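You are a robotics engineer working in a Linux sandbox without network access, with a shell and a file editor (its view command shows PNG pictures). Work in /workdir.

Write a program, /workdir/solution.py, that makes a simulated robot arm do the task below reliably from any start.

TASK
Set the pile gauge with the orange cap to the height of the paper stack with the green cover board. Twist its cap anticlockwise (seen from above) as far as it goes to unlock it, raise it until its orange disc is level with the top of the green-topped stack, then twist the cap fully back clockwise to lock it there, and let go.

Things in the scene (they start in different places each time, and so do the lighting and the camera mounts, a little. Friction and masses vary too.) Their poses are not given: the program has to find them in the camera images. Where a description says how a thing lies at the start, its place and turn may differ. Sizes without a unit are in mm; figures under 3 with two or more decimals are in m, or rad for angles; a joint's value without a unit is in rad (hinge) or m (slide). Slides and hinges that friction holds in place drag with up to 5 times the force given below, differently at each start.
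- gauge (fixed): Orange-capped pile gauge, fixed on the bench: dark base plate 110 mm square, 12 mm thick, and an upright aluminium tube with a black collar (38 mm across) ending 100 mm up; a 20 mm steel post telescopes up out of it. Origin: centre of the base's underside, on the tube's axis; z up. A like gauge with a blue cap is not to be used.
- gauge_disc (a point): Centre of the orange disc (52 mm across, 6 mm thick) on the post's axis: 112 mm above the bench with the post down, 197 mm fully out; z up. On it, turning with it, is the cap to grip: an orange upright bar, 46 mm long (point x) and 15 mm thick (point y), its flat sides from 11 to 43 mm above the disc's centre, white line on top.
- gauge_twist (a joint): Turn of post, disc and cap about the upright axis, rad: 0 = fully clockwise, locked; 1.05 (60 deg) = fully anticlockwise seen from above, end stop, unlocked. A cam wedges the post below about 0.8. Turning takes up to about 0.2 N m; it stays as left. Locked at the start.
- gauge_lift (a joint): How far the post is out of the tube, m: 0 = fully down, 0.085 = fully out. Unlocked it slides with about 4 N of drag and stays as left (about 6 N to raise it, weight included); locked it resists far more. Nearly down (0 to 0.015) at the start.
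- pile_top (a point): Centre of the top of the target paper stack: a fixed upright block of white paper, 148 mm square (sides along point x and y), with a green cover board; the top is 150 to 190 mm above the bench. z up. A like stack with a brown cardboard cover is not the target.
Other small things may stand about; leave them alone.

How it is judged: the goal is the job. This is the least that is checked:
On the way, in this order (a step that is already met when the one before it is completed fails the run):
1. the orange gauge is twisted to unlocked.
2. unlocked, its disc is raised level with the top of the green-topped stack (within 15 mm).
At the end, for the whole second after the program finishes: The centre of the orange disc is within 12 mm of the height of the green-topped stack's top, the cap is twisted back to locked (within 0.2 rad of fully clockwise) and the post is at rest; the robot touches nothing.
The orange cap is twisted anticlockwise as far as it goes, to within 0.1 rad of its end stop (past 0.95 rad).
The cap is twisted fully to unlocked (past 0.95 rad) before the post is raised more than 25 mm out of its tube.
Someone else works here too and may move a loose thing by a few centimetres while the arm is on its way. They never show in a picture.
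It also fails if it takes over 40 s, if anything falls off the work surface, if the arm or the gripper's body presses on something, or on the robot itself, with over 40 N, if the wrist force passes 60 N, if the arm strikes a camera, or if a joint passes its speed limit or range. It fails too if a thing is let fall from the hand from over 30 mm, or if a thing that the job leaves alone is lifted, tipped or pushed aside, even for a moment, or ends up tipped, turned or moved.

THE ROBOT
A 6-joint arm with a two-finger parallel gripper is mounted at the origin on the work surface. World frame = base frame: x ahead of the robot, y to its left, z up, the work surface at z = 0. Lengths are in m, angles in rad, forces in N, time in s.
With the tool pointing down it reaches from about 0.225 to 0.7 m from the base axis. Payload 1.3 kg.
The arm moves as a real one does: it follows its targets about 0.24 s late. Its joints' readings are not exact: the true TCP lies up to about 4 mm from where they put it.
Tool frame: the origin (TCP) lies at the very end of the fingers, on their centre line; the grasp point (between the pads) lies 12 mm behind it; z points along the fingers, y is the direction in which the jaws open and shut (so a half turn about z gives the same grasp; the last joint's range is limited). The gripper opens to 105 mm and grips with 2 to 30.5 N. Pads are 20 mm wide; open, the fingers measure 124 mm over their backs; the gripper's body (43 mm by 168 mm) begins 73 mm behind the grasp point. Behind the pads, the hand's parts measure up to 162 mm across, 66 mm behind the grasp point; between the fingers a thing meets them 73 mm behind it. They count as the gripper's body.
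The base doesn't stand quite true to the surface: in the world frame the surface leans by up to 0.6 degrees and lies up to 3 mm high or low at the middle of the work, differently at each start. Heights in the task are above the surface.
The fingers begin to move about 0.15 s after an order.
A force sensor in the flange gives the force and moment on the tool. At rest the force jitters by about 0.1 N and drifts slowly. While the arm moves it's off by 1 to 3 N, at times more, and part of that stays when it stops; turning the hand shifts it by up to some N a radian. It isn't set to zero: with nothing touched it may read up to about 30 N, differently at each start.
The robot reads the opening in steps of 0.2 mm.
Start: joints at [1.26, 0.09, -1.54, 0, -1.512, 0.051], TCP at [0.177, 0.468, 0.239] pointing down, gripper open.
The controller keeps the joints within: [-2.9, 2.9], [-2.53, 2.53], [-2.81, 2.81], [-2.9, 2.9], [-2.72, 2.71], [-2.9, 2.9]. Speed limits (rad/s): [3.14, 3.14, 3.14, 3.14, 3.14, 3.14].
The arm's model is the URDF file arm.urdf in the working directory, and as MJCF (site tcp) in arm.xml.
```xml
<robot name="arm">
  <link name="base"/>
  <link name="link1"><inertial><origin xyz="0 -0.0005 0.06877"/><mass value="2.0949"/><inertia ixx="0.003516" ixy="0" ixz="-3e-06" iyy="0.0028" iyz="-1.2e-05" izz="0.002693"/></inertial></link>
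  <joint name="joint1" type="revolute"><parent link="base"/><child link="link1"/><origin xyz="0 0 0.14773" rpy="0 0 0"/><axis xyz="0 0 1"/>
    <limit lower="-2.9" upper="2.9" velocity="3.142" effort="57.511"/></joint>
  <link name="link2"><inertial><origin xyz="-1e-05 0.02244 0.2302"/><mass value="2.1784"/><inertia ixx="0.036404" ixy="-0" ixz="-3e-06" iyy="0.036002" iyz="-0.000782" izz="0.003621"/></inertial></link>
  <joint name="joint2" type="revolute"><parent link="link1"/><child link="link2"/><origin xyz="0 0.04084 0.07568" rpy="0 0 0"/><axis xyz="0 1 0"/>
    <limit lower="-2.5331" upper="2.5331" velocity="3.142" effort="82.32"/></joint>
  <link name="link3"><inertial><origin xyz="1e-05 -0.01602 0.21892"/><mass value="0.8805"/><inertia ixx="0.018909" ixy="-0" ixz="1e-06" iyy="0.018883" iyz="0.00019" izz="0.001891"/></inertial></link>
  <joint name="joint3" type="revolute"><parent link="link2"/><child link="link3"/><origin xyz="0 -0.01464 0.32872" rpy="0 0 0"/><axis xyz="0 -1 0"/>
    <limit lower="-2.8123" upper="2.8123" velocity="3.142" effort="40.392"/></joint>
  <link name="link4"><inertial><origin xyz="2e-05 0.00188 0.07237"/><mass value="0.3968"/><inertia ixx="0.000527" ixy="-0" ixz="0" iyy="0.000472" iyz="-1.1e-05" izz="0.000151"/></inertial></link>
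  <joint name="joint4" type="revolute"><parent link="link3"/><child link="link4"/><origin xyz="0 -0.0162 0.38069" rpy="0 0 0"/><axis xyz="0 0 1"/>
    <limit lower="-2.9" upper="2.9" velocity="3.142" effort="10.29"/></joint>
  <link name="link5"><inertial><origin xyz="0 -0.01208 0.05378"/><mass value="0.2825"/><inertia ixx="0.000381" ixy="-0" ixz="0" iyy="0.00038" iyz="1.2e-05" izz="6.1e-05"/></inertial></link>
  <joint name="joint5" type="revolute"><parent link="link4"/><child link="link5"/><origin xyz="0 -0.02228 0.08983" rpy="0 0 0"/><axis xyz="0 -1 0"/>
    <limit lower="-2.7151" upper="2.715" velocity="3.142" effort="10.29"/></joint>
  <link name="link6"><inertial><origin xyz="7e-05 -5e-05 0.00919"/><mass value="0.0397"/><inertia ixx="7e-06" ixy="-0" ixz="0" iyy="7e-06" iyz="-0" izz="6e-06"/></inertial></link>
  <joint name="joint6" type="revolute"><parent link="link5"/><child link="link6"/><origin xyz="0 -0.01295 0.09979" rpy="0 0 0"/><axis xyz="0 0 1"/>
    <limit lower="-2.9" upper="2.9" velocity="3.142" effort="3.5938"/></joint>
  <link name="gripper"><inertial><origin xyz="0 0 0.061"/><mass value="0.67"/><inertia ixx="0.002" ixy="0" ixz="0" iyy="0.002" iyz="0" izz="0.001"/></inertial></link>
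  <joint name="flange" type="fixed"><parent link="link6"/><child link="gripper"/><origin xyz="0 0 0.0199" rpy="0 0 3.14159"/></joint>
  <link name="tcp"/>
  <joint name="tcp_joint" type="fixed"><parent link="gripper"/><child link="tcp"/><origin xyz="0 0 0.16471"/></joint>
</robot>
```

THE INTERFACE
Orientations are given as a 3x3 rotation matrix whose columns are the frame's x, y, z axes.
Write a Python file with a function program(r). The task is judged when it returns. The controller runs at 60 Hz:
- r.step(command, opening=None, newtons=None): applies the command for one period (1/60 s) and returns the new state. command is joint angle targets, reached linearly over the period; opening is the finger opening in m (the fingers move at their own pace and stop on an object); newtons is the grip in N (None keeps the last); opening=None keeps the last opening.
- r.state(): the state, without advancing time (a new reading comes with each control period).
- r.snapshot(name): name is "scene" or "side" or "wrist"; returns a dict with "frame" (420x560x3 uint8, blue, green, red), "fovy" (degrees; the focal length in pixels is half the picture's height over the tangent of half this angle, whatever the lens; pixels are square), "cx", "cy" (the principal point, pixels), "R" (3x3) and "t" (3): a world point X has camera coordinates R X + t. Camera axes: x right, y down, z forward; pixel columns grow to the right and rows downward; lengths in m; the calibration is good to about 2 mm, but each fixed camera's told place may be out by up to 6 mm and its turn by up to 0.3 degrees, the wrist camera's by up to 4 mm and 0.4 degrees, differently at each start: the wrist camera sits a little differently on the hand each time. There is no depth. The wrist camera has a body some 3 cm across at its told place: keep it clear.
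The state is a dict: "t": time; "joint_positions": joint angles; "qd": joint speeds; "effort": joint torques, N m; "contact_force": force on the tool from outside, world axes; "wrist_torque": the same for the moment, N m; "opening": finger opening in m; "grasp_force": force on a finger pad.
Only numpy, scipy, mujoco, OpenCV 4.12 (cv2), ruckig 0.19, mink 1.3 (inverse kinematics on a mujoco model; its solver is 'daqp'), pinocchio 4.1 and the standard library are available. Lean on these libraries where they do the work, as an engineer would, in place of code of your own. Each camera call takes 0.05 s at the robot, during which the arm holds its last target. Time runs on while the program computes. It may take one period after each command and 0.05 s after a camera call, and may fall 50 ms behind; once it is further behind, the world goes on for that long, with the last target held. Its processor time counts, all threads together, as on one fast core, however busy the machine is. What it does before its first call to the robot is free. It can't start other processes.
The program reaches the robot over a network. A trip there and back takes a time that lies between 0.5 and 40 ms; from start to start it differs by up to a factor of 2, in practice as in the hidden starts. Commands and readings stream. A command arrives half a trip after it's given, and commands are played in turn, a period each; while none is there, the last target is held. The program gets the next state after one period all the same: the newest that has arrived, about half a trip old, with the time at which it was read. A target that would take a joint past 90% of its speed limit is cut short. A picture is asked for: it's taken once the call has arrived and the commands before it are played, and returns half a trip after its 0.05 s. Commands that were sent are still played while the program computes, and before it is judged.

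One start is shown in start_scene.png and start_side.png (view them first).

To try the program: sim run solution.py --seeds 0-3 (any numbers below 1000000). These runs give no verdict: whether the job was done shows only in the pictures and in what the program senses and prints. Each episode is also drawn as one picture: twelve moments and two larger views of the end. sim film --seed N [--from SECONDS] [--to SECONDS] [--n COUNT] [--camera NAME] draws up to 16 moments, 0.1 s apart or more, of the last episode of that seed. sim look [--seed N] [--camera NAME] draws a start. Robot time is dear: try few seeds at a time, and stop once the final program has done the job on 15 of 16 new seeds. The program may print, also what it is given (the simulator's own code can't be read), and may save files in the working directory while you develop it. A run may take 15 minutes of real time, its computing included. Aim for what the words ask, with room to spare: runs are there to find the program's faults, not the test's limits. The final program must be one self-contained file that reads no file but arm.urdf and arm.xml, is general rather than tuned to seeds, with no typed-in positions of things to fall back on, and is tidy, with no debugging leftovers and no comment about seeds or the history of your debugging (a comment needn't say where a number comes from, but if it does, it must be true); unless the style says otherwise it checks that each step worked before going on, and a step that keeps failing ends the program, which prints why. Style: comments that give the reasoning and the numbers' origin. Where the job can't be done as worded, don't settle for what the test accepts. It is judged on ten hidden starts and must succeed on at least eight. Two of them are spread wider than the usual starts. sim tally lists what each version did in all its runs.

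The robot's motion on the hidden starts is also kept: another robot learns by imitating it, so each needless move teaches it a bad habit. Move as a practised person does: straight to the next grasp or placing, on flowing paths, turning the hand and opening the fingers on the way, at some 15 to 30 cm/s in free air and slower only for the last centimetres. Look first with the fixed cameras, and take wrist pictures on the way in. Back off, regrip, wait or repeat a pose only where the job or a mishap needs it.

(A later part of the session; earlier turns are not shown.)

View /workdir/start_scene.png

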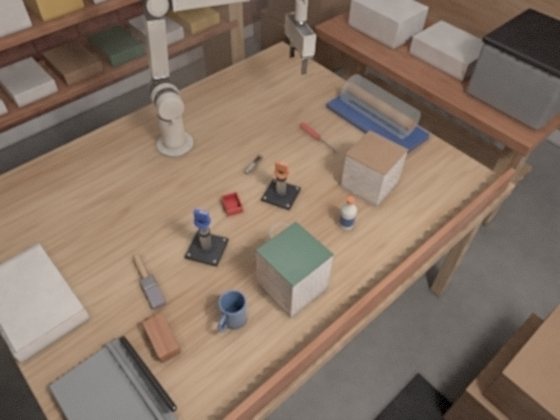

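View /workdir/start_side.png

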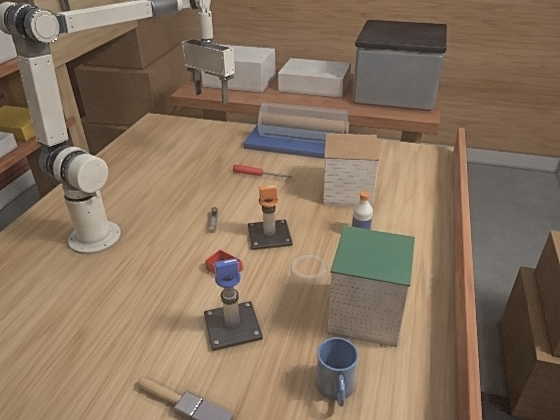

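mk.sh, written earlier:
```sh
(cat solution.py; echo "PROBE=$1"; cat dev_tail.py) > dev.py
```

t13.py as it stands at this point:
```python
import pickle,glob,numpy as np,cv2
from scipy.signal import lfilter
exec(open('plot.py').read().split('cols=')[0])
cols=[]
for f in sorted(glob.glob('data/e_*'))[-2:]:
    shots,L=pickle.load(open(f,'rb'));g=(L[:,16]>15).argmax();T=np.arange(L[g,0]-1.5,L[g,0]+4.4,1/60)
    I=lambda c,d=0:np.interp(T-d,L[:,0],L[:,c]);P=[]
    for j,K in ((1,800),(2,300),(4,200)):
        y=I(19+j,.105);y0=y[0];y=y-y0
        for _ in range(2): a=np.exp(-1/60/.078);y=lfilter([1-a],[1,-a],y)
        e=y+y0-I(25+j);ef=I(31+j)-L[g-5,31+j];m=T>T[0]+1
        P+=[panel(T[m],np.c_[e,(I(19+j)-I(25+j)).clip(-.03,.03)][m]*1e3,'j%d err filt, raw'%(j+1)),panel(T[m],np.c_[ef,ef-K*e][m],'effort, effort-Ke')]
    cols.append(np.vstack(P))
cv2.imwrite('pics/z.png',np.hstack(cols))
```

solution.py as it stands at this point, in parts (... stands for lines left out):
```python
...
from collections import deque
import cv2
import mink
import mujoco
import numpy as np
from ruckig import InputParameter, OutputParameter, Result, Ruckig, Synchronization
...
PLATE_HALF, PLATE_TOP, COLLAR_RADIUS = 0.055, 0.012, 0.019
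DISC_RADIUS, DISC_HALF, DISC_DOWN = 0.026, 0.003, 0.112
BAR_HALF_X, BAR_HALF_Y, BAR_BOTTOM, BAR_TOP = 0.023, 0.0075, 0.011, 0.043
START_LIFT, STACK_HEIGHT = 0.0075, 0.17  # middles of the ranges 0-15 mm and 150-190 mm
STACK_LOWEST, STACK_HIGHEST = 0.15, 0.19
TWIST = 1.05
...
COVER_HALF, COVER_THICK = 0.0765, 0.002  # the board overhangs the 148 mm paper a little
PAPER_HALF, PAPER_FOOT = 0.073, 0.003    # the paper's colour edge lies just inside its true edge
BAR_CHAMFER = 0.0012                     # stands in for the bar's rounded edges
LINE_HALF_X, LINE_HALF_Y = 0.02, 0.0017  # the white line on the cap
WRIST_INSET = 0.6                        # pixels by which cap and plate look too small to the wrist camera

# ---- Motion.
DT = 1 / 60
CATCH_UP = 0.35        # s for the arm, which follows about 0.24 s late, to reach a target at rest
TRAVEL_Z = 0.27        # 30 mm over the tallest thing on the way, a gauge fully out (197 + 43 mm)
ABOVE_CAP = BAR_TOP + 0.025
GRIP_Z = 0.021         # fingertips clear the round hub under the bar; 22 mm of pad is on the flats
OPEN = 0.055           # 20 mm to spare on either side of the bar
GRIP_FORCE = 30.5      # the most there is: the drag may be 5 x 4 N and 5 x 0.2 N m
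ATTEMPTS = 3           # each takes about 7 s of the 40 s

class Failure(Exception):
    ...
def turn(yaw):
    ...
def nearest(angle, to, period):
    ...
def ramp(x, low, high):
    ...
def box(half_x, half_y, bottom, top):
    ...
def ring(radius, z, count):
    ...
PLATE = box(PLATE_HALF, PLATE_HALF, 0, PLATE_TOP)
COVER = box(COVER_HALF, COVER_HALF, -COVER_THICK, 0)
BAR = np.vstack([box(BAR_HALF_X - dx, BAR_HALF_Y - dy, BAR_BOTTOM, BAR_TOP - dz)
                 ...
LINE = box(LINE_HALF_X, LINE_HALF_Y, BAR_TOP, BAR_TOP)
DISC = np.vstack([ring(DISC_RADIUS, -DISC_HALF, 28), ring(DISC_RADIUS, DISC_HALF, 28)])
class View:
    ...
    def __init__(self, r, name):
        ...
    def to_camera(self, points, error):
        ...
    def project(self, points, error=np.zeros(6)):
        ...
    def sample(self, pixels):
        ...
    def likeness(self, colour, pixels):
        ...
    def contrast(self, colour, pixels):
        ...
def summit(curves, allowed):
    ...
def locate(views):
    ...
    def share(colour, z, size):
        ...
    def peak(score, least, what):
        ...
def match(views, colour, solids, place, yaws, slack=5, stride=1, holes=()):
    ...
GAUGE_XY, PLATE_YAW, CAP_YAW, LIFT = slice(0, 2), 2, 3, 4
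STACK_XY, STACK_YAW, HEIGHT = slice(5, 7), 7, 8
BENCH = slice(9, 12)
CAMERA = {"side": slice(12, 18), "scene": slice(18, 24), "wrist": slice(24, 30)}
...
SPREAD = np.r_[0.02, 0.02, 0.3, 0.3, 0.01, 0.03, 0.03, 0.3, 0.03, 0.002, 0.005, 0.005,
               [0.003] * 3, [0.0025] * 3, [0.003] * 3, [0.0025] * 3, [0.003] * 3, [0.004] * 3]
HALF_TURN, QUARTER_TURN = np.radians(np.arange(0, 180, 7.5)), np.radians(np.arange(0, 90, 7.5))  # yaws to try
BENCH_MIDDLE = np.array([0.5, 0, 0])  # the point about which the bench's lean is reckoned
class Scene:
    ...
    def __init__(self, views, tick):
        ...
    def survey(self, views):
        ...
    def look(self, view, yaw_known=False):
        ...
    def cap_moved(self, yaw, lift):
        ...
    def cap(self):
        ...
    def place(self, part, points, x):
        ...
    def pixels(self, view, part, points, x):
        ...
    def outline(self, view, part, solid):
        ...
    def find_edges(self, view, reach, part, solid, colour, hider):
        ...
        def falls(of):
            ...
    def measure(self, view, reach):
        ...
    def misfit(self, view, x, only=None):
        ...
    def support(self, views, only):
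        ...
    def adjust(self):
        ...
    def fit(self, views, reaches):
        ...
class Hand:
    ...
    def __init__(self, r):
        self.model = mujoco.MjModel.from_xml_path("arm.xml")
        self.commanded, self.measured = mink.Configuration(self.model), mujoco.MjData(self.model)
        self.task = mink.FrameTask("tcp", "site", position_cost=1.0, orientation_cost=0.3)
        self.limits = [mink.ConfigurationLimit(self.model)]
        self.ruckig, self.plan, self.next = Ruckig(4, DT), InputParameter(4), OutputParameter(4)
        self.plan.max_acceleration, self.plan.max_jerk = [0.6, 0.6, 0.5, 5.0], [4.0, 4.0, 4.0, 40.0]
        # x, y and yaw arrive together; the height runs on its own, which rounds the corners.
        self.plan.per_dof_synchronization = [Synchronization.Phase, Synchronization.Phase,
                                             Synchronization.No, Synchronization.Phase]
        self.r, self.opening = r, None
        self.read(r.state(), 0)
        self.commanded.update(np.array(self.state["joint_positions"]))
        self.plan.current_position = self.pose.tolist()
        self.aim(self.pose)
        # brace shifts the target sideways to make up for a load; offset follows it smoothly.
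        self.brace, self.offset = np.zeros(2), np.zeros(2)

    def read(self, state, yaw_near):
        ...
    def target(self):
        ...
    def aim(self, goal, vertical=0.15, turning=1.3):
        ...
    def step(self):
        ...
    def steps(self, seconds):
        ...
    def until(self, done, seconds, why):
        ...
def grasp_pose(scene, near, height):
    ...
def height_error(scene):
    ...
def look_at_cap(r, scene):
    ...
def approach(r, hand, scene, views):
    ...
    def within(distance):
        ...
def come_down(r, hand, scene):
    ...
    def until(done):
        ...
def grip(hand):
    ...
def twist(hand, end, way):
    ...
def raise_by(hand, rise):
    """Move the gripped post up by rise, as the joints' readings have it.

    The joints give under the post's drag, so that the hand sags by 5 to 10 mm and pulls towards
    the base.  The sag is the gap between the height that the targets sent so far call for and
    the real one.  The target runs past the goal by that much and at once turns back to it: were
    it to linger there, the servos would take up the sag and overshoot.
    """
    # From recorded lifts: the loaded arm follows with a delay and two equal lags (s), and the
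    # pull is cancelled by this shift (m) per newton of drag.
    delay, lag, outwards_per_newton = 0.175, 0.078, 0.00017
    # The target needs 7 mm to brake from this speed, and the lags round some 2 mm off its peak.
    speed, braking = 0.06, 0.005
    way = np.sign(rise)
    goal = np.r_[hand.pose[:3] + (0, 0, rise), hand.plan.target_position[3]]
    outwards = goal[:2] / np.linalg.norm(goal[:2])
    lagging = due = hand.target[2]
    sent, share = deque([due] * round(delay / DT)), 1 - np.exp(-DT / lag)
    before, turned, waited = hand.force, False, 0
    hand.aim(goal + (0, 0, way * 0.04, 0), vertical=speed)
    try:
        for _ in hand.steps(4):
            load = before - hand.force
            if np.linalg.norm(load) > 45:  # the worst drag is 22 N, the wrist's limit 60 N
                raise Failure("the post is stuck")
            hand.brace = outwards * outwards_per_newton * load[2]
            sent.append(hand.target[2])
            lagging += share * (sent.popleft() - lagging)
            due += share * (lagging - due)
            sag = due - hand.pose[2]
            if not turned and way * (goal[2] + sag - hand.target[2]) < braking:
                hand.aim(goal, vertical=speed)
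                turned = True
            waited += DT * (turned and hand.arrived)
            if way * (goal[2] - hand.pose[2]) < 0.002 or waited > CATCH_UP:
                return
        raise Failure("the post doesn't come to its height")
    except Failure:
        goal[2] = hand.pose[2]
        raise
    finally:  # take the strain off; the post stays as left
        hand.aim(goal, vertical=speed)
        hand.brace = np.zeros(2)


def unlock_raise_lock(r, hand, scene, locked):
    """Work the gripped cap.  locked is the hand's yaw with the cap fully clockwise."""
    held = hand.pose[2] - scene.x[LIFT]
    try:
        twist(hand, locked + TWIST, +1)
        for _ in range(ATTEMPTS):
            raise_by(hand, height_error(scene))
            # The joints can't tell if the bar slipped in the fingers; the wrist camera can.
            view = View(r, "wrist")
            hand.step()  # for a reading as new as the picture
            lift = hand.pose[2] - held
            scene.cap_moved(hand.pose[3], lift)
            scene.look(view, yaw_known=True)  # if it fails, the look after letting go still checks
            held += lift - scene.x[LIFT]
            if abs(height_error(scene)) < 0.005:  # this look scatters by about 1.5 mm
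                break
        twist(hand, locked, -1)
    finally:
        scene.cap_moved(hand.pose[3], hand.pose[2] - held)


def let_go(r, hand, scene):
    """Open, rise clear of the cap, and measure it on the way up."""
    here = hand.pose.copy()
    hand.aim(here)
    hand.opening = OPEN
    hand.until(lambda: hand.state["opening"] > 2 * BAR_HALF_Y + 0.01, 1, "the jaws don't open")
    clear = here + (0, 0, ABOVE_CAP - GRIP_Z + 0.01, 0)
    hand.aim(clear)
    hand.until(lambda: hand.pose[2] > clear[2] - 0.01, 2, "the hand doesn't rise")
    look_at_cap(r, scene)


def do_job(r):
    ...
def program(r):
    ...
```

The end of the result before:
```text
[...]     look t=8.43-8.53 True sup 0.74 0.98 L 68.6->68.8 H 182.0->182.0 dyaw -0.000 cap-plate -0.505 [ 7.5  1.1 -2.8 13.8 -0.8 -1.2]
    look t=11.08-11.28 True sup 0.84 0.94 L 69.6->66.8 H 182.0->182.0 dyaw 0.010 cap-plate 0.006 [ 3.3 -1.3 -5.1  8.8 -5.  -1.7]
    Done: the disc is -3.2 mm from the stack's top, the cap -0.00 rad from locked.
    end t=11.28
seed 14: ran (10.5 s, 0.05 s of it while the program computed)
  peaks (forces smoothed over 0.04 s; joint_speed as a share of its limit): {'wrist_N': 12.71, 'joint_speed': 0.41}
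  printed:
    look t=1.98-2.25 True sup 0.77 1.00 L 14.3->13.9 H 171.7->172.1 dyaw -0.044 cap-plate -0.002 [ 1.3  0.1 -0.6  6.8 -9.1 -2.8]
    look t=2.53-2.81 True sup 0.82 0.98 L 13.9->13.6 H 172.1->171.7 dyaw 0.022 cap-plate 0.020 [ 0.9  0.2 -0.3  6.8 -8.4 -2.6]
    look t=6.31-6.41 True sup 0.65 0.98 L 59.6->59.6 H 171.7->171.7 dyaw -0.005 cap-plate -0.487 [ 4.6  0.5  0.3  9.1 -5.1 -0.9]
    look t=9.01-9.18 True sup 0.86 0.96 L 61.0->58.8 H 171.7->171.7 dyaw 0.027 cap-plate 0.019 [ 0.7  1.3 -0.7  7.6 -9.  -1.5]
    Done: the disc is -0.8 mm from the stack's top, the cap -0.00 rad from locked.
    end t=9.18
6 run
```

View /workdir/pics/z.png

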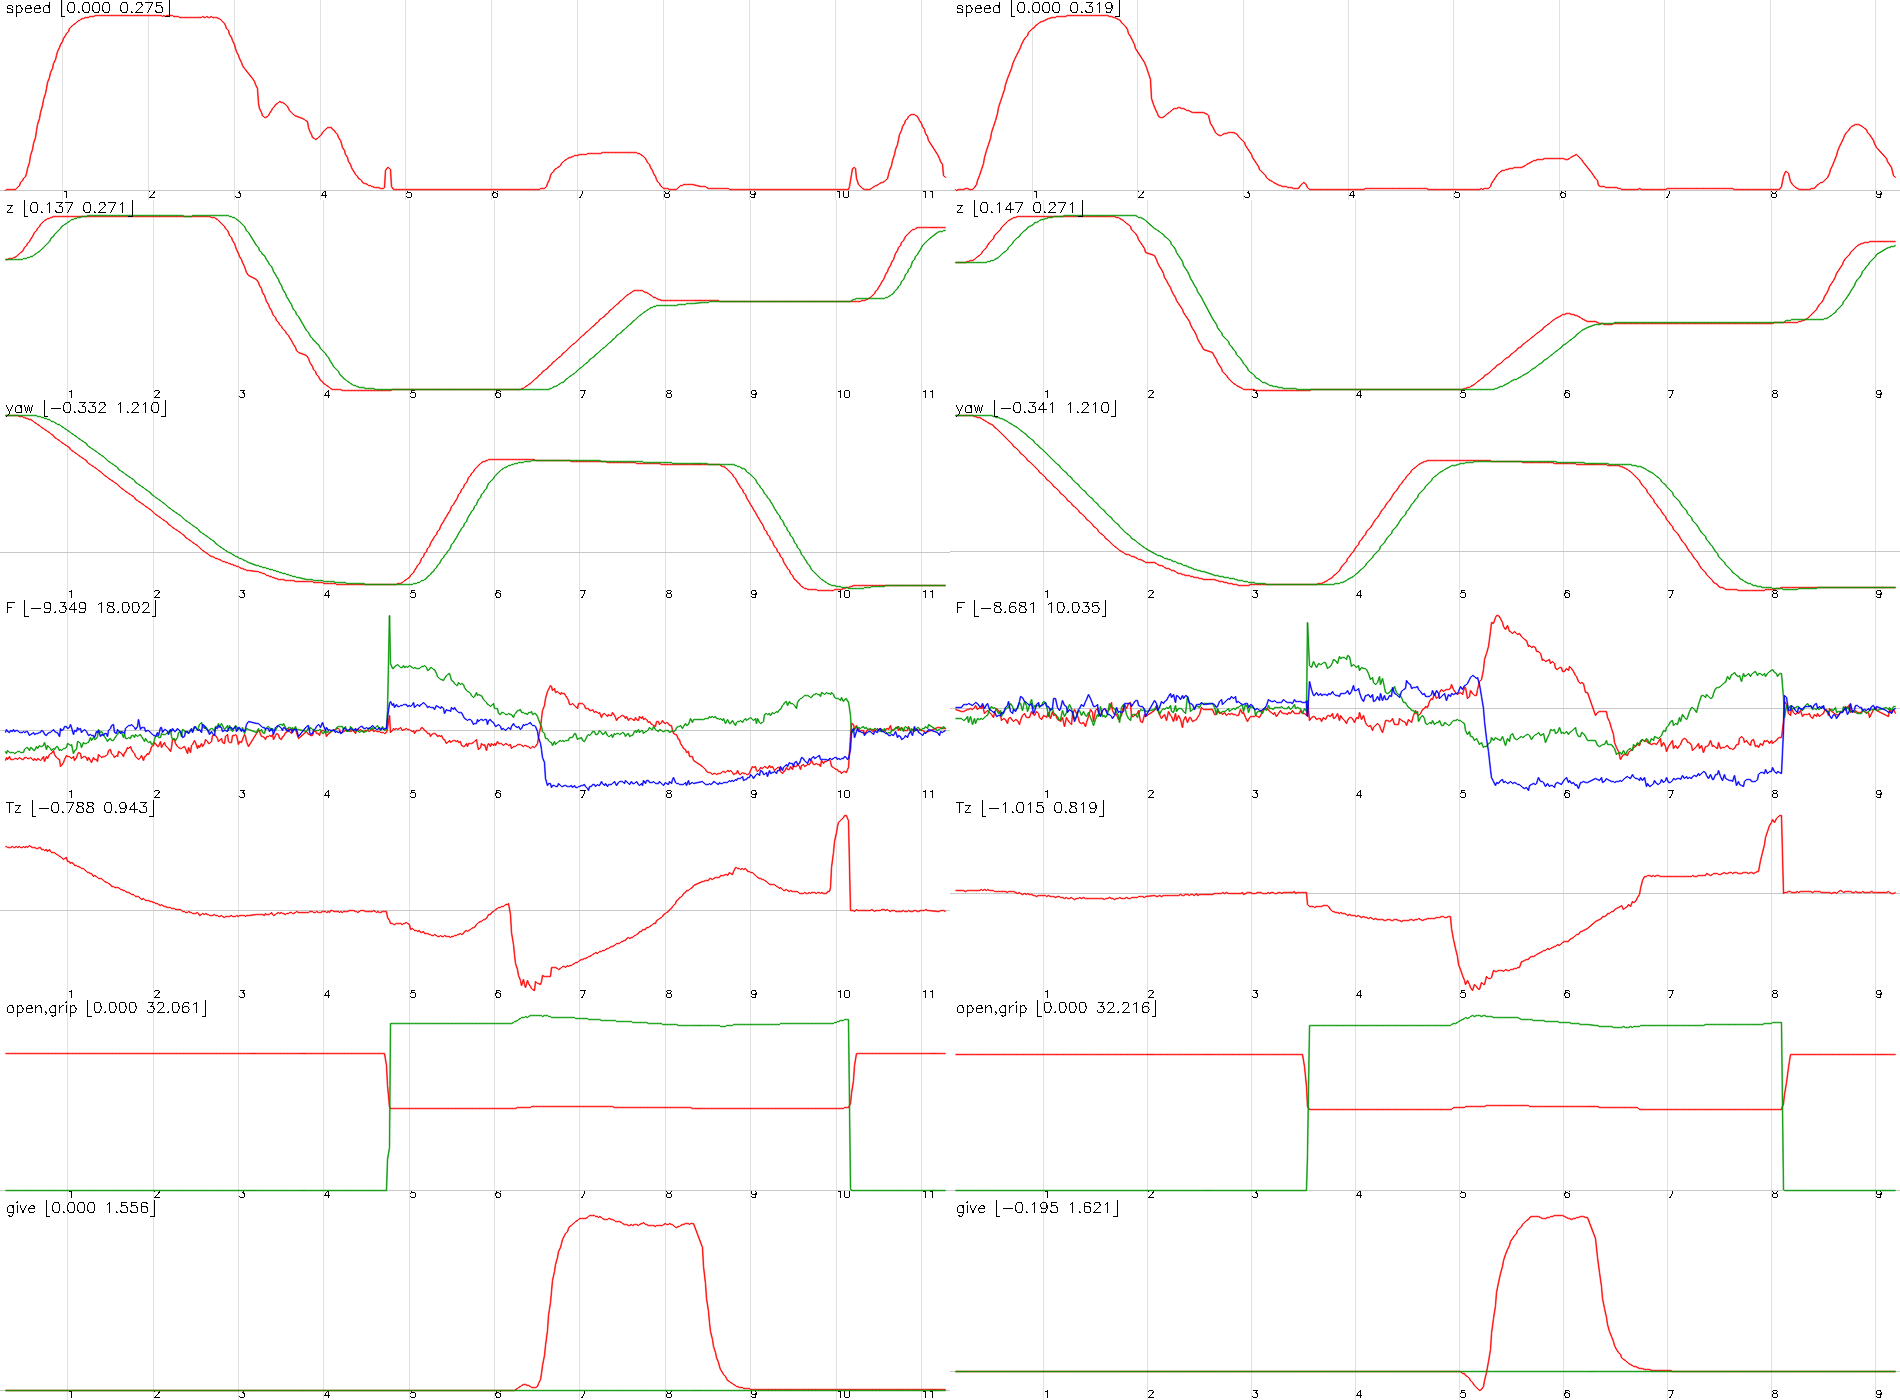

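```bash
cd /workdir; cat > t13.py <<'E'
import pickle,glob,numpy as np,cv2
from scipy.signal import lfilter
exec(open('plot.py').read().split('cols=')[0])
cols=[]
for f in sorted(glob.glob('data/e_*'))[-6:]:
    shots,L=pickle.load(open(f,'rb'));g=(L[:,16]>15).argmax();T=np.arange(L[g,0],L[g,0]+4.2,1/60)
    I=lambda c,d=0:np.interp(T-d,L[:,0],L[:,c]);P=[];m=T>T[0]+1.3
    def fl(c):
        y=I(c,.105);y0=y[0];y=y-y0
        for _ in range(2): a=np.exp(-1/60/.078);y=lfilter([1-a],[1,-a],y)
        return y+y0
    V=np.array([np.abs(np.gradient(I(19+j),T)) for j in range(6)])
    pn=lambda *a:panel(T[m],*a,w=640,h=170)
    P=[pn(np.c_[I(3),I(7),fl(3)][m],'z'),pn(np.c_[V[1],V[2],V[4],V[5]].clip(0,.08)[m],'cmd speed 2,3,5,6'),
       pn(np.c_[[I(31+j)-I(31+j)[0]-K*(fl(19+j)-I(25+j)) for j,K in((1,1150),(2,480))]].T[m],'I2,I3'),pn(np.c_[fl(3)-I(7)][m]*1e3,'sag')]
    cols.append(np.vstack(P))
cv2.imwrite('pics/z.png',np.vstack([np.hstack(cols[:3]),np.hstack(cols[3:])]))
E
python t13.py
```

View /workdir/pics/z.png

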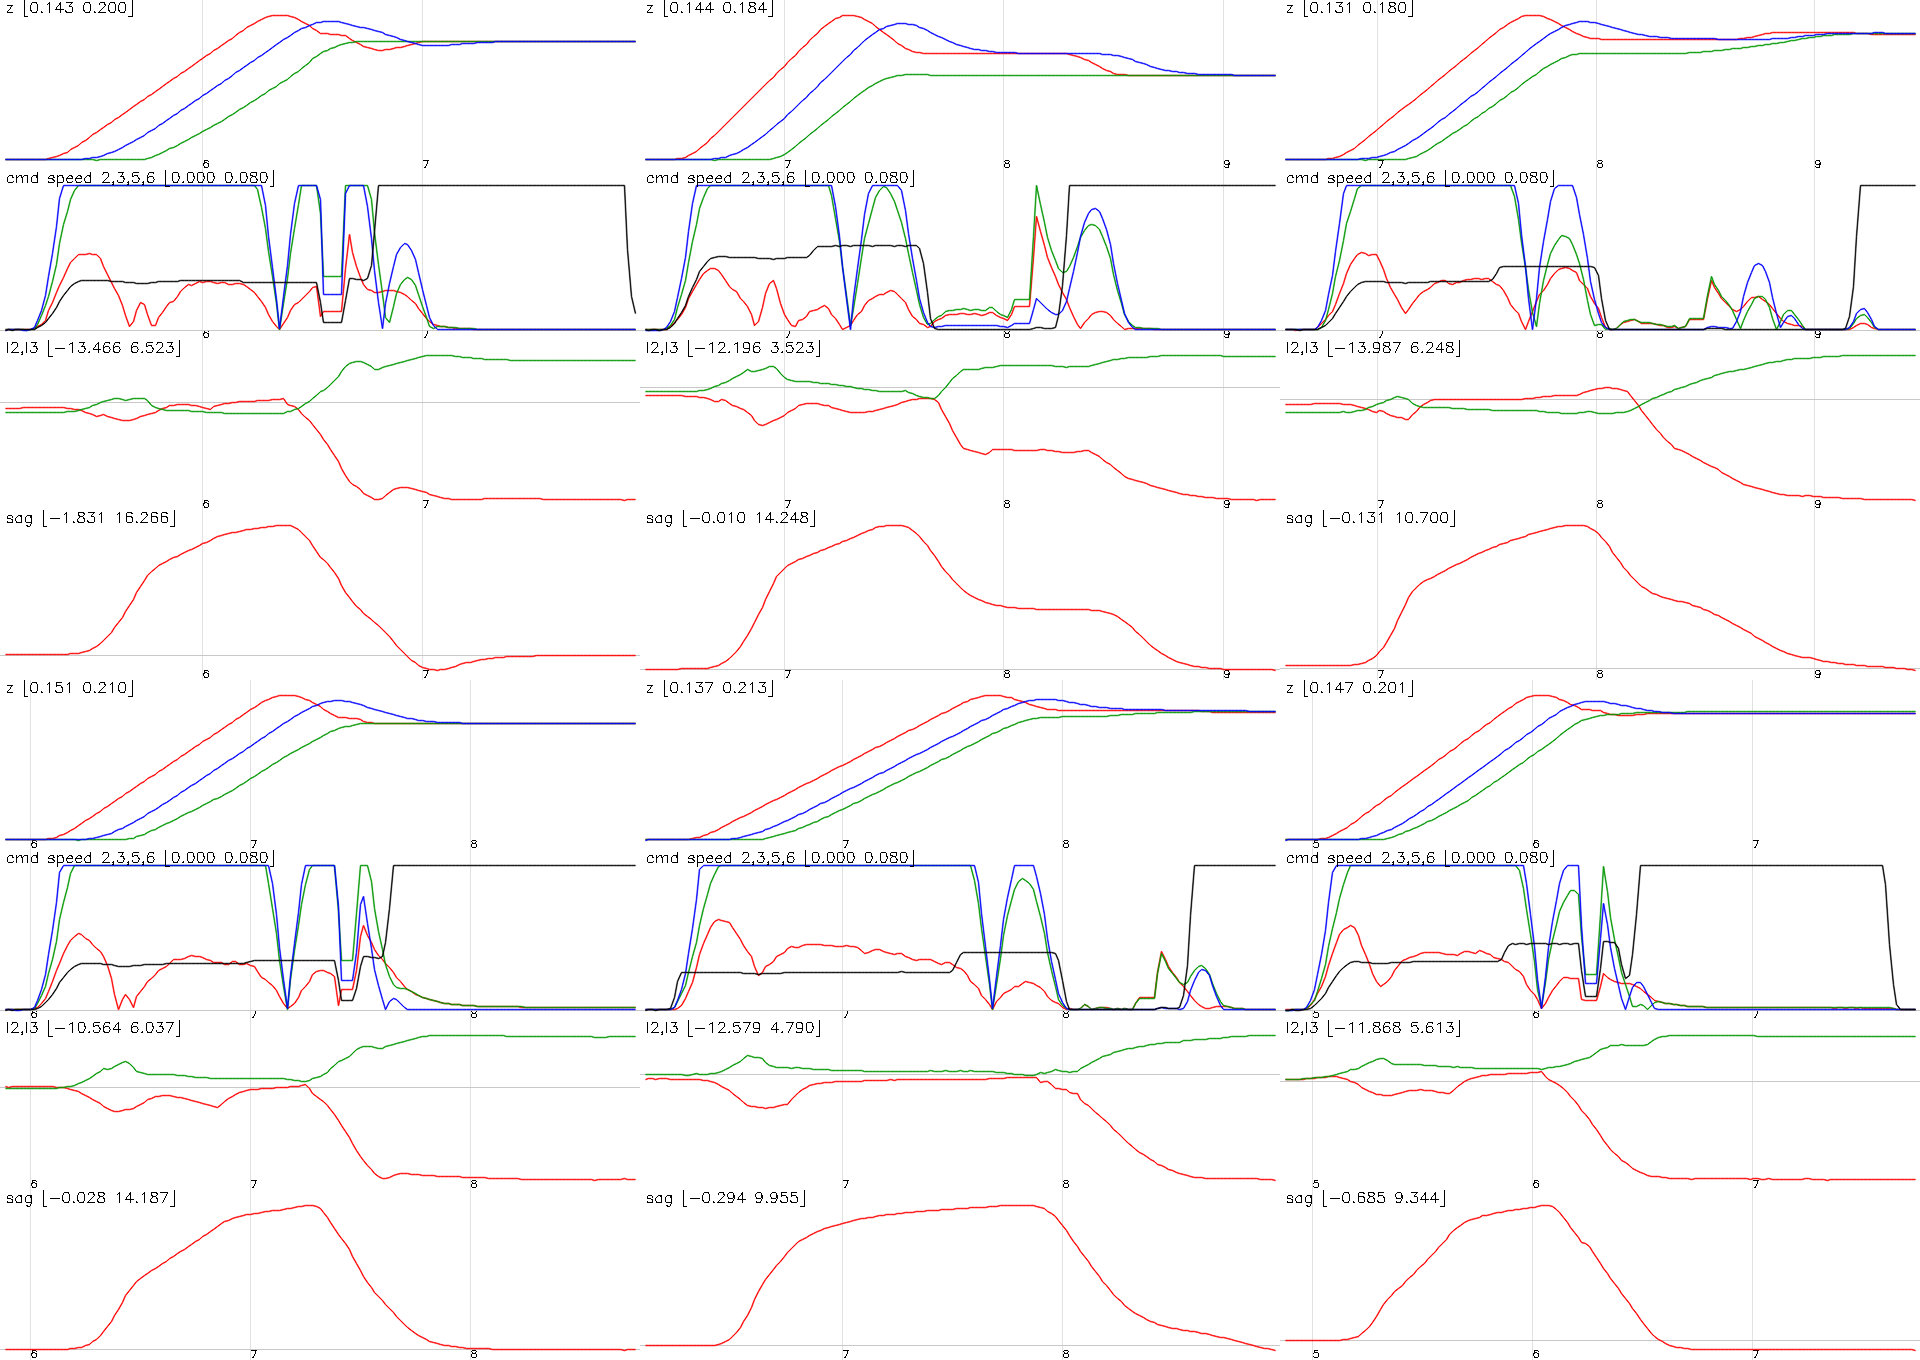

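```bash
cd /workdir; python - <<'E'
s=open('solution.py').read()
def rep(a,b):
    global s
    assert s.count(a)==1,a
    s=s.replace(a,b)
def cut(a,b,new):
    global s
    i=s.index(a);j=s.index(b,i);s=s[:i]+new+s[j:]
cut('    # The target needs 7 mm to brake','    way = np.sign(rise)','''    speed = np.clip(2.5 * abs(rise), 0.015, 0.06)  # slow enough that the lag doesn't use up a short move
    braking = speed * (np.sqrt(speed / JERK) - 0.045)  # the distance to brake, less what the lags round off
''')
rep('''    before, turned, waited = hand.force, False, 0''','''    start, before, turned, waited = hand.pose[2], hand.force, False, 0''')
rep('''            sag = due - hand.pose[2]
            if not turned and way''','''            sag, sliding = due - hand.pose[2], way * (hand.pose[2] - start) > 0.0005
            if sliding and not turned and way''')
rep('[4.0, 4.0, 4.0, 40.0]','[JERK, JERK, JERK, 40.0]')
rep('TRAVEL_Z = 0.27 ','JERK = 4.0             # m/s^3: full acceleration is reached in 0.15 s\nTRAVEL_Z = 0.27 ')
cut('def unlock_raise_lock','def let_go','''def unlock_raise_lock(r, hand, scene, locked):
    """Work the gripped cap.  locked is the hand's yaw with the cap fully clockwise."""
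    held = hand.pose[2] - scene.x[LIFT]

    def follow_hand():
        scene.cap_moved(hand.pose[3], hand.pose[2] - held)

    try:
        twist(hand, locked + TWIST, +1)
        for _ in range(ATTEMPTS):
            raise_by(hand, height_error(scene))
            # The joints measure the rise best, but only the camera can tell if the bar slipped in
            # the fingers.  It scatters by about 1.5 mm, so less than 5 mm isn't taken for a slip.
            view = View(r, "wrist")
            hand.step()  # for a reading as new as the picture
            follow_hand()
            expected = scene.x[LIFT]
            if scene.look(view, yaw_known=True) and abs(expected - scene.x[LIFT]) > 0.005:
                held += expected - scene.x[LIFT]
            follow_hand()
            if abs(height_error(scene)) < 0.004:
                break
        # If the height is still out, the look after letting go says so; it is left locked either way.
        twist(hand, locked, -1)
    finally:
        follow_hand()


''')
open('solution.py','w').write(s)
E
sh mk.sh 0; sim run dev.py --seeds 9-16 | grep -vE "grip|drawn"; sed -n 1,130p solution.py
```

```text
seed 9: ran (12.9 s, 0.05 s of it while the program computed)
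  peaks (forces smoothed over 0.04 s; joint_speed as a share of its limit): {'wrist_N': 19.57, 'joint_speed': 0.41}
  printed:
    look t=3.34-3.62 True sup 0.80 0.96 L 7.5->7.9 H 151.3->148.5 dyaw 0.108 cap-plate 0.015 [ 5.5 -0.  -2.7  9.5 -3.7 -1.7]
    look t=3.91-4.19 True sup 0.89 0.98 L 7.9->8.8 H 148.5->149.4 dyaw -0.006 cap-plate 0.009 [ 4.3 -0.2 -1.7 10.2 -0.1 -0.8]
    twist +1 t=4.99-6.39 past 0.003 open 14.9 14.9 mid Tz -0.26
    look t=8.07-8.18 True sup 0.81 1.00 L 31.9->33.4 H 149.4->149.4 dyaw 0.001 cap-plate -0.506 [ 6.   2.8  0.1  8.7  1.  -1.7]
    look t=8.73-8.83 True sup 0.76 0.98 L 37.5->38.1 H 149.4->149.4 dyaw 0.000 cap-plate -0.508 [ 6.   2.7  0.2  8.2  1.3 -1.9]
    twist -1 t=8.83-10.27 past 0.012 open 14.9 14.9 mid Tz -0.01
    look t=11.38-11.57 True sup 0.87 0.96 L 39.1->38.8 H 149.4->149.4 dyaw 0.015 cap-plate 0.011 [ 3.7 -0.  -2.8  8.9  2.  -1.6]
    Done: the disc is +0.8 mm from the stack's top, the cap +0.01 rad from locked.
    end t=11.57
seed 10: ran (12.37 s, 0.05 s of it while the program computed)
  peaks (forces smoothed over 0.04 s; joint_speed as a share of its limit): {'wrist_N': 19.36, 'joint_speed': 0.41}
  printed:
    look t=2.01-2.31 True sup 0.81 0.96 L 11.0->11.5 H 166.4->164.9 dyaw 0.034 cap-plate 0.040 [ 4.3 -0.2 -0.4  1.3 -9.3 -3.4]
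    look t=2.66-2.95 True sup 0.85 0.98 L 11.5->10.1 H 164.9->164.8 dyaw -0.041 cap-plate -0.000 [ 3.5 -0.8 -0.1  2.8 -8.  -3.4]
    twist +1 t=3.78-5.22 past 0.005 open 14.9 14.9 mid Tz 0.10
    look t=6.63-6.73 True sup 0.73 0.98 L 56.8->56.1 H 164.8->164.8 dyaw -0.000 cap-plate -0.505 [ 6.   3.5  1.7  1.9 -8.3 -3.8]
    look t=8.16-8.26 True sup 0.74 1.00 L 54.2->56.5 H 164.8->164.8 dyaw -0.002 cap-plate -0.515 [ 6.   3.8  1.6  3.2 -8.2 -3.2]
    twist -1 t=8.26-9.69 past 0.008 open 14.9 14.9 mid Tz 0.71
    look t=10.84-11.03 True sup 0.86 0.98 L 54.4->54.1 H 164.8->164.8 dyaw 0.006 cap-plate -0.002 [ 2.3 -1.4 -0.7  1.7 -6.5 -2.3]
    Done: the disc is +1.3 mm from the stack's top, the cap -0.00 rad from locked.
    end t=11.03
seed 11: ran (12.64 s, 0.05 s of it while the program computed)
  peaks (forces smoothed over 0.04 s; joint_speed as a share of its limit): {'wrist_N': 21.03, 'joint_speed': 0.41}
  printed:
    look t=3.58-3.86 True sup 0.90 1.00 L 5.6->2.8 H 157.5->155.6 dyaw -0.034 cap-plate -0.004 [ 0.2 -0.1  3.4  5.5  6.4  1.7]
    look t=4.22-4.51 True sup 0.87 0.98 L 2.8->2.9 H 155.6->155.6 dyaw -0.004 cap-plate -0.006 [-1.  -0.2  2.9  4.3  8.1  2.6]
    twist +1 t=5.26-6.71 past 0.012 open 14.9 14.9 mid Tz -0.23
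    look t=8.51-8.61 True sup 0.70 0.98 L 39.2->38.1 H 155.6->155.6 dyaw 0.001 cap-plate -0.516 [3.2 0.2 2.4 1.7 8.5 1.3]
    twist -1 t=8.61-10.01 past -0.000 open 15.1 14.9 mid Tz 0.24
    look t=11.12-11.31 True sup 0.86 0.96 L 42.1->41.2 H 155.6->155.6 dyaw 0.005 cap-plate -0.003 [-1.9  0.1  0.9  3.   9.3  2.1]
    Done: the disc is -2.4 mm from the stack's top, the cap +0.01 rad from locked.
    end t=11.31
seed 12: ran (11.69 s, 0.19 s of it while the program computed)
  peaks (forces smoothed over 0.04 s; joint_speed as a share of its limit): {'wrist_N': 18.3, 'joint_speed': 0.42}
  printed:
    look t=3.00-3.27 True sup 0.80 0.98 L 17.8->12.8 H 175.8->173.3 dyaw -0.023 cap-plate -0.013 [ 0.3  1.1 -4.5 10.6 -3.5 -0.6]
    look t=3.61-3.93 True sup 0.86 0.97 L 12.8->14.3 H 173.3->173.3 dyaw 0.008 cap-plate -0.006 [ 0.2  1.  -4.2 11.5 -3.2 -0.5]
    twist +1 t=4.68-6.13 past 0.017 open 14.9 14.9 mid Tz -0.65
    look t=7.59-7.69 True sup 0.69 0.97 L 62.5->59.7 H 173.3->173.3 dyaw -0.002 cap-plate -0.504 [ 1.3  1.2 -4.3  8.   3.6  2.2]
    twist -1 t=7.69-9.09 past 0.002 open 15.1 14.9 mid Tz -0.26
    look t=10.19-10.37 True sup 0.86 0.94 L 63.2->62.4 H 173.3->173.3 dyaw -0.001 cap-plate -0.011 [-0.3  0.8 -5.6  9.3 -2.8  0.1]
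    Done: the disc is +1.1 mm from the stack's top, the cap -0.00 rad from locked.
    end t=10.37
seed 13: ran (12.39 s, 0.09 s of it while the program computed)
  peaks (forces smoothed over 0.04 s; joint_speed as a share of its limit): {'wrist_N': 12.89, 'joint_speed': 0.41}
  printed:
    look t=3.12-3.40 True sup 0.82 1.00 L 2.0->0.5 H 183.3->181.9 dyaw -0.001 cap-plate 0.007 [ 4.6 -1.6 -4.1  9.1 -7.6 -2. ]
    look t=3.70-3.98 True sup 0.87 0.91 L 0.5->1.3 H 181.9->182.0 dyaw -0.000 cap-plate 0.008 [ 3.6 -1.7 -3.4  9.5 -6.  -1.4]
    twist +1 t=4.78-6.22 past 0.008 open 14.9 14.9 mid Tz -0.18
    look t=8.22-8.32 True sup 0.74 0.98 L 68.7->68.8 H 182.0->182.0 dyaw -0.001 cap-plate -0.502 [ 7.6  1.1 -2.8 13.7 -0.9 -0.9]
    twist -1 t=8.32-9.75 past 0.010 open 14.9 14.9 mid Tz 0.26
    look t=10.87-11.06 True sup 0.86 0.94 L 69.5->67.0 H 182.0->182.0 dyaw 0.006 cap-plate 0.002 [ 3.4 -1.3 -5.1  8.7 -5.2 -1.5]
    Done: the disc is -3.0 mm from the stack's top, the cap -0.00 rad from locked.
    end t=11.06
seed 14: ran (10.5 s, 0.05 s of it while the program computed)
  peaks (forces smoothed over 0.04 s; joint_speed as a share of its limit): {'wrist_N': 12.64, 'joint_speed': 0.41}
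  printed:
    look t=1.98-2.25 True sup 0.77 1.00 L 14.3->13.9 H 171.7->172.1 dyaw -0.046 cap-plate -0.004 [ 1.2  0.1 -0.6  6.7 -9.1 -2.7]
    look t=2.53-2.81 True sup 0.81 0.98 L 13.9->13.6 H 172.1->171.7 dyaw 0.024 cap-plate 0.020 [ 1.   0.2 -0.3  6.9 -8.4 -2.6]
    twist +1 t=3.56-4.96 past 0.007 open 14.9 15.1 mid Tz -0.26
    look t=6.31-6.41 True sup 0.65 1.00 L 59.7->59.6 H 171.7->171.7 dyaw -0.004 cap-plate -0.486 [ 4.7  0.5  0.3  9.  -5.1 -1.1]
    twist -1 t=6.41-7.92 past 0.026 open 15.1 14.9 mid Tz 0.18
    look t=9.01-9.18 True sup 0.79 0.94 L 61.1->59.1 H 171.7->171.7 dyaw 0.030 cap-plate 0.022 [ 0.7  1.2 -0.9  7.3 -9.  -1.6]
    Done: the disc is -0.6 mm from the stack's top, the cap +0.00 rad from locked.
    end t=9.18
seed 15: ran (11.82 s, 0.06 s of it while the program computed)
  peaks (forces smoothed over 0.04 s; joint_speed as a share of its limit): {'wrist_N': 18.43, 'joint_speed': 0.41}
  printed:
    look t=1.88-2.17 True sup 0.71 0.76 L 4.4->2.9 H 182.5->181.8 dyaw -0.121 cap-plate -0.051 [-2.3  1.8 -7.4  2.  -3.3 -0.6]
    look t=2.48-2.77 True sup 0.83 0.98 L 2.9->2.9 H 181.8->181.9 dyaw 0.073 cap-plate 0.023 [-1.   0.8  1.8  4.5 -8.7 -2.2]
    twist +1 t=3.81-5.19 past -0.000 open 15.1 14.9 mid Tz -0.13
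    look t=7.59-7.69 True sup 0.58 1.00 L 66.4->67.2 H 181.9->181.9 dyaw -0.001 cap-plate -0.499 [-2.   1.9  0.5  5.  -1.4 -1.4]
    twist -1 t=7.69-9.19 past 0.023 open 15.1 14.9 mid Tz 0.30
    look t=10.31-10.49 True sup 0.86 0.94 L 66.4->63.2 H 181.9->181.9 dyaw 0.023 cap-plate 0.018 [-1.3  2.4 -1.7  4.5 -8.1 -3.9]
    Done: the disc is -6.7 mm from the stack's top, the cap +0.00 rad from locked.
    end t=10.49
seed 16: ran (12.53 s, 0.05 s of it while the program computed)
  peaks (forces smoothed over 0.04 s; joint_speed as a share of its limit): {'wrist_N': 21.71, 'joint_speed': 0.41}
  printed:
    look t=3.09-3.38 True sup 0.84 1.00 L 5.6->2.1 H 182.0->179.8 dyaw -0.059 cap-plate -0.013 [ 0.   2.9 -4.9  4.5  3.   1.2]
    look t=3.64-3.92 True sup 0.86 0.97 L 2.1->2.9 H 179.8->179.7 dyaw 0.013 cap-plate -0.001 [-0.1  2.9 -4.4  5.   4.3  1.5]
    twist +1 t=4.69-6.11 past 0.009 open 14.9 14.9 mid Tz -0.06
    look t=8.43-8.53 True sup 0.71 0.93 L 65.1->64.2 H 179.7->179.7 dyaw -0.000 cap-plate -0.512 [ 1.6  3.8 -4.3  1.   5.9  1.6]
    twist -1 t=8.53-9.93 past 0.005 open 14.9 14.9 mid Tz 0.32
    look t=11.03-11.21 True sup 0.79 0.96 L 66.0->65.4 H 179.7->179.7 dyaw 0.004 cap-plate -0.002 [-1.   2.3 -5.7  2.7  5.2  1.8]
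    Done: the disc is -2.3 mm from the stack's top, the cap -0.00 rad from locked.
    end t=11.21
8 run
"""Set the orange pile gauge to the height of the green-topped paper stack.

The two fixed cameras find the gauge and the stack.  A model of both is fitted to the edges in
their pictures while the arm is on its way, and to wrist pictures as it comes down.  The cap is
then gripped once: twisted to its stop, raised, twisted back to its other stop and let go.
"""
from collections import deque

import cv2
import mink
import mujoco
import numpy as np
from ruckig import InputParameter, OutputParameter, Result, Ruckig, Synchronization

cv2.setNumThreads(1)  # all threads are charged to the program, so more of them gain nothing

# ---- Sizes from the task description (m, rad).  Heights on the cap count from the disc's centre.
PLATE_HALF, PLATE_TOP, COLLAR_RADIUS = 0.055, 0.012, 0.019
DISC_RADIUS, DISC_HALF, DISC_DOWN = 0.026, 0.003, 0.112
BAR_HALF_X, BAR_HALF_Y, BAR_BOTTOM, BAR_TOP = 0.023, 0.0075, 0.011, 0.043
START_LIFT, STACK_HEIGHT = 0.0075, 0.17  # middles of the ranges 0-15 mm and 150-190 mm
STACK_LOWEST, STACK_HIGHEST = 0.15, 0.19
TWIST = 1.05

# ---- Sizes as the cameras see them, measured in recorded pictures.
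COVER_HALF, COVER_THICK = 0.0765, 0.002  # the board overhangs the 148 mm paper a little
PAPER_HALF, PAPER_FOOT = 0.073, 0.003    # the paper's colour edge lies just inside its true edge
BAR_CHAMFER = 0.0012                     # stands in for the bar's rounded edges
LINE_HALF_X, LINE_HALF_Y = 0.02, 0.0017  # the white line on the cap
WRIST_INSET = 0.6                        # pixels by which cap and plate look too small to the wrist camera

# ---- Motion.
DT = 1 / 60
CATCH_UP = 0.35        # s for the arm, which follows about 0.24 s late, to reach a target at rest
JERK = 4.0             # m/s^3: full acceleration is reached in 0.15 s
TRAVEL_Z = 0.27        # 30 mm over the tallest thing on the way, a gauge fully out (197 + 43 mm)
ABOVE_CAP = BAR_TOP + 0.025
GRIP_Z = 0.021         # fingertips clear the round hub under the bar; 22 mm of pad is on the flats
OPEN = 0.055           # 20 mm to spare on either side of the bar
GRIP_FORCE = 30.5      # the most there is: the drag may be 5 x 4 N and 5 x 0.2 N m
ATTEMPTS = 3           # each takes about 7 s of the 40 s


class Failure(Exception):
    """A step did not work; the text says why."""


def turn(yaw):
    c, s = np.cos(yaw), np.sin(yaw)
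    return np.array([[c, -s, 0], [s, c, 0], [0, 0, 1.0]])


def nearest(angle, to, period):
    """The equivalent of an angle, give or take whole periods, that is nearest to another."""
    return to + (angle - to + period / 2) % period - period / 2


def ramp(x, low, high):
    return np.clip((x - low) / (high - low), 0, 1)


# ================================================================================== seeing

def box(half_x, half_y, bottom, top):
    return np.array([[sx * half_x, sy * half_y, z] for z in (bottom, top) for sx in (-1, 1) for sy in (-1, 1)])


def ring(radius, z, count):
    a = np.arange(count) * 2 * np.pi / count
    return np.stack([radius * np.cos(a), radius * np.sin(a), np.full(count, z)], -1)


# Convex solids, as their corner points.
PLATE = box(PLATE_HALF, PLATE_HALF, 0, PLATE_TOP)
COVER = box(COVER_HALF, COVER_HALF, -COVER_THICK, 0)
BAR = np.vstack([box(BAR_HALF_X - dx, BAR_HALF_Y - dy, BAR_BOTTOM, BAR_TOP - dz)
                 for dx, dy, dz in BAR_CHAMFER * (1 - np.eye(3))])
LINE = box(LINE_HALF_X, LINE_HALF_Y, BAR_TOP, BAR_TOP)
DISC = np.vstack([ring(DISC_RADIUS, -DISC_HALF, 28), ring(DISC_RADIUS, DISC_HALF, 28)])


class View:
    """One calibrated picture."""

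    def __init__(self, r, name):
        shot = r.snapshot(name)
        self.name = name
        self.image = shot["frame"].astype(np.float32)
        height, width = self.image.shape[:2]
        self.size = np.array([width, height])
        self.focal = height / 2 / np.tan(np.radians(shot["fovy"]) / 2)
        self.centre = np.array([shot["cx"], shot["cy"]])
        self.R, self.t = np.array(shot["R"]), np.array(shot["t"])
        # The bench fills most of the picture, so its colour is the median.  Judging colours
        # against it takes out the tint of the light.
        blue, green, red = (self.image[height // 4::6, ::6].reshape(-1, 3) + 1).T
        self.wood_red, self.wood_green = float(np.median(red / green)), float(np.median(green / blue))

    def to_camera(self, points, error):
        """error: the shift and turn (3 + 3) by which the camera's told pose is out."""
        return (points @ self.R.T + self.t) @ cv2.Rodrigues(error[3:])[0].T + error[:3]

    def project(self, points, error=np.zeros(6)):
        c = self.to_camera(points, error)
        return self.focal * c[..., :2] / c[..., 2:] + self.centre

    def sample(self, pixels):
        """Blue, green and red at a 2-D array of pixel positions; black outside the picture."""
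        return cv2.split(cv2.remap(self.image, pixels.astype(np.float32), None, cv2.INTER_LINEAR))

    def likeness(self, colour, pixels):
        """0..1: how much the pixels look like the colour.  Ratios of channels ignore shadows;
        the bounds are read off recorded pictures, glare included."""
        blue, green, red = self.sample(pixels)
        a = np.log((red + 4) / (green + 4) / self.wood_red)
        b = np.log((green + 4) / (blue + 4) / self.wood_green)
        if colour == "orange":    # redder than wood, but with less blue in it than red things have
            like = ramp(a, 0.04, 0.16) * ramp(b, -0.08, -0.02)
        elif colour == "green":   # far less red than wood, and not blue
            like = ramp(-a, 0.1, 0.2) * ramp(b - a, -0.03, 0.06)
        else:                     # grey, whether dark or gleaming, and not blue
            like = ramp(-a - b, 0.08, 0.2) * ramp(a + b, -0.75, -0.6)
        return like * (red > 0)

    def contrast(self, colour, pixels):
        """A signal, in about grey levels, that is higher on the colour than around it."""
        blue, green, red = self.sample(pixels)
        if colour == "dark":
            return -100 * np.log(green + 4)
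        if colour == "pale":  # a ratio, which shadows leave alone
```

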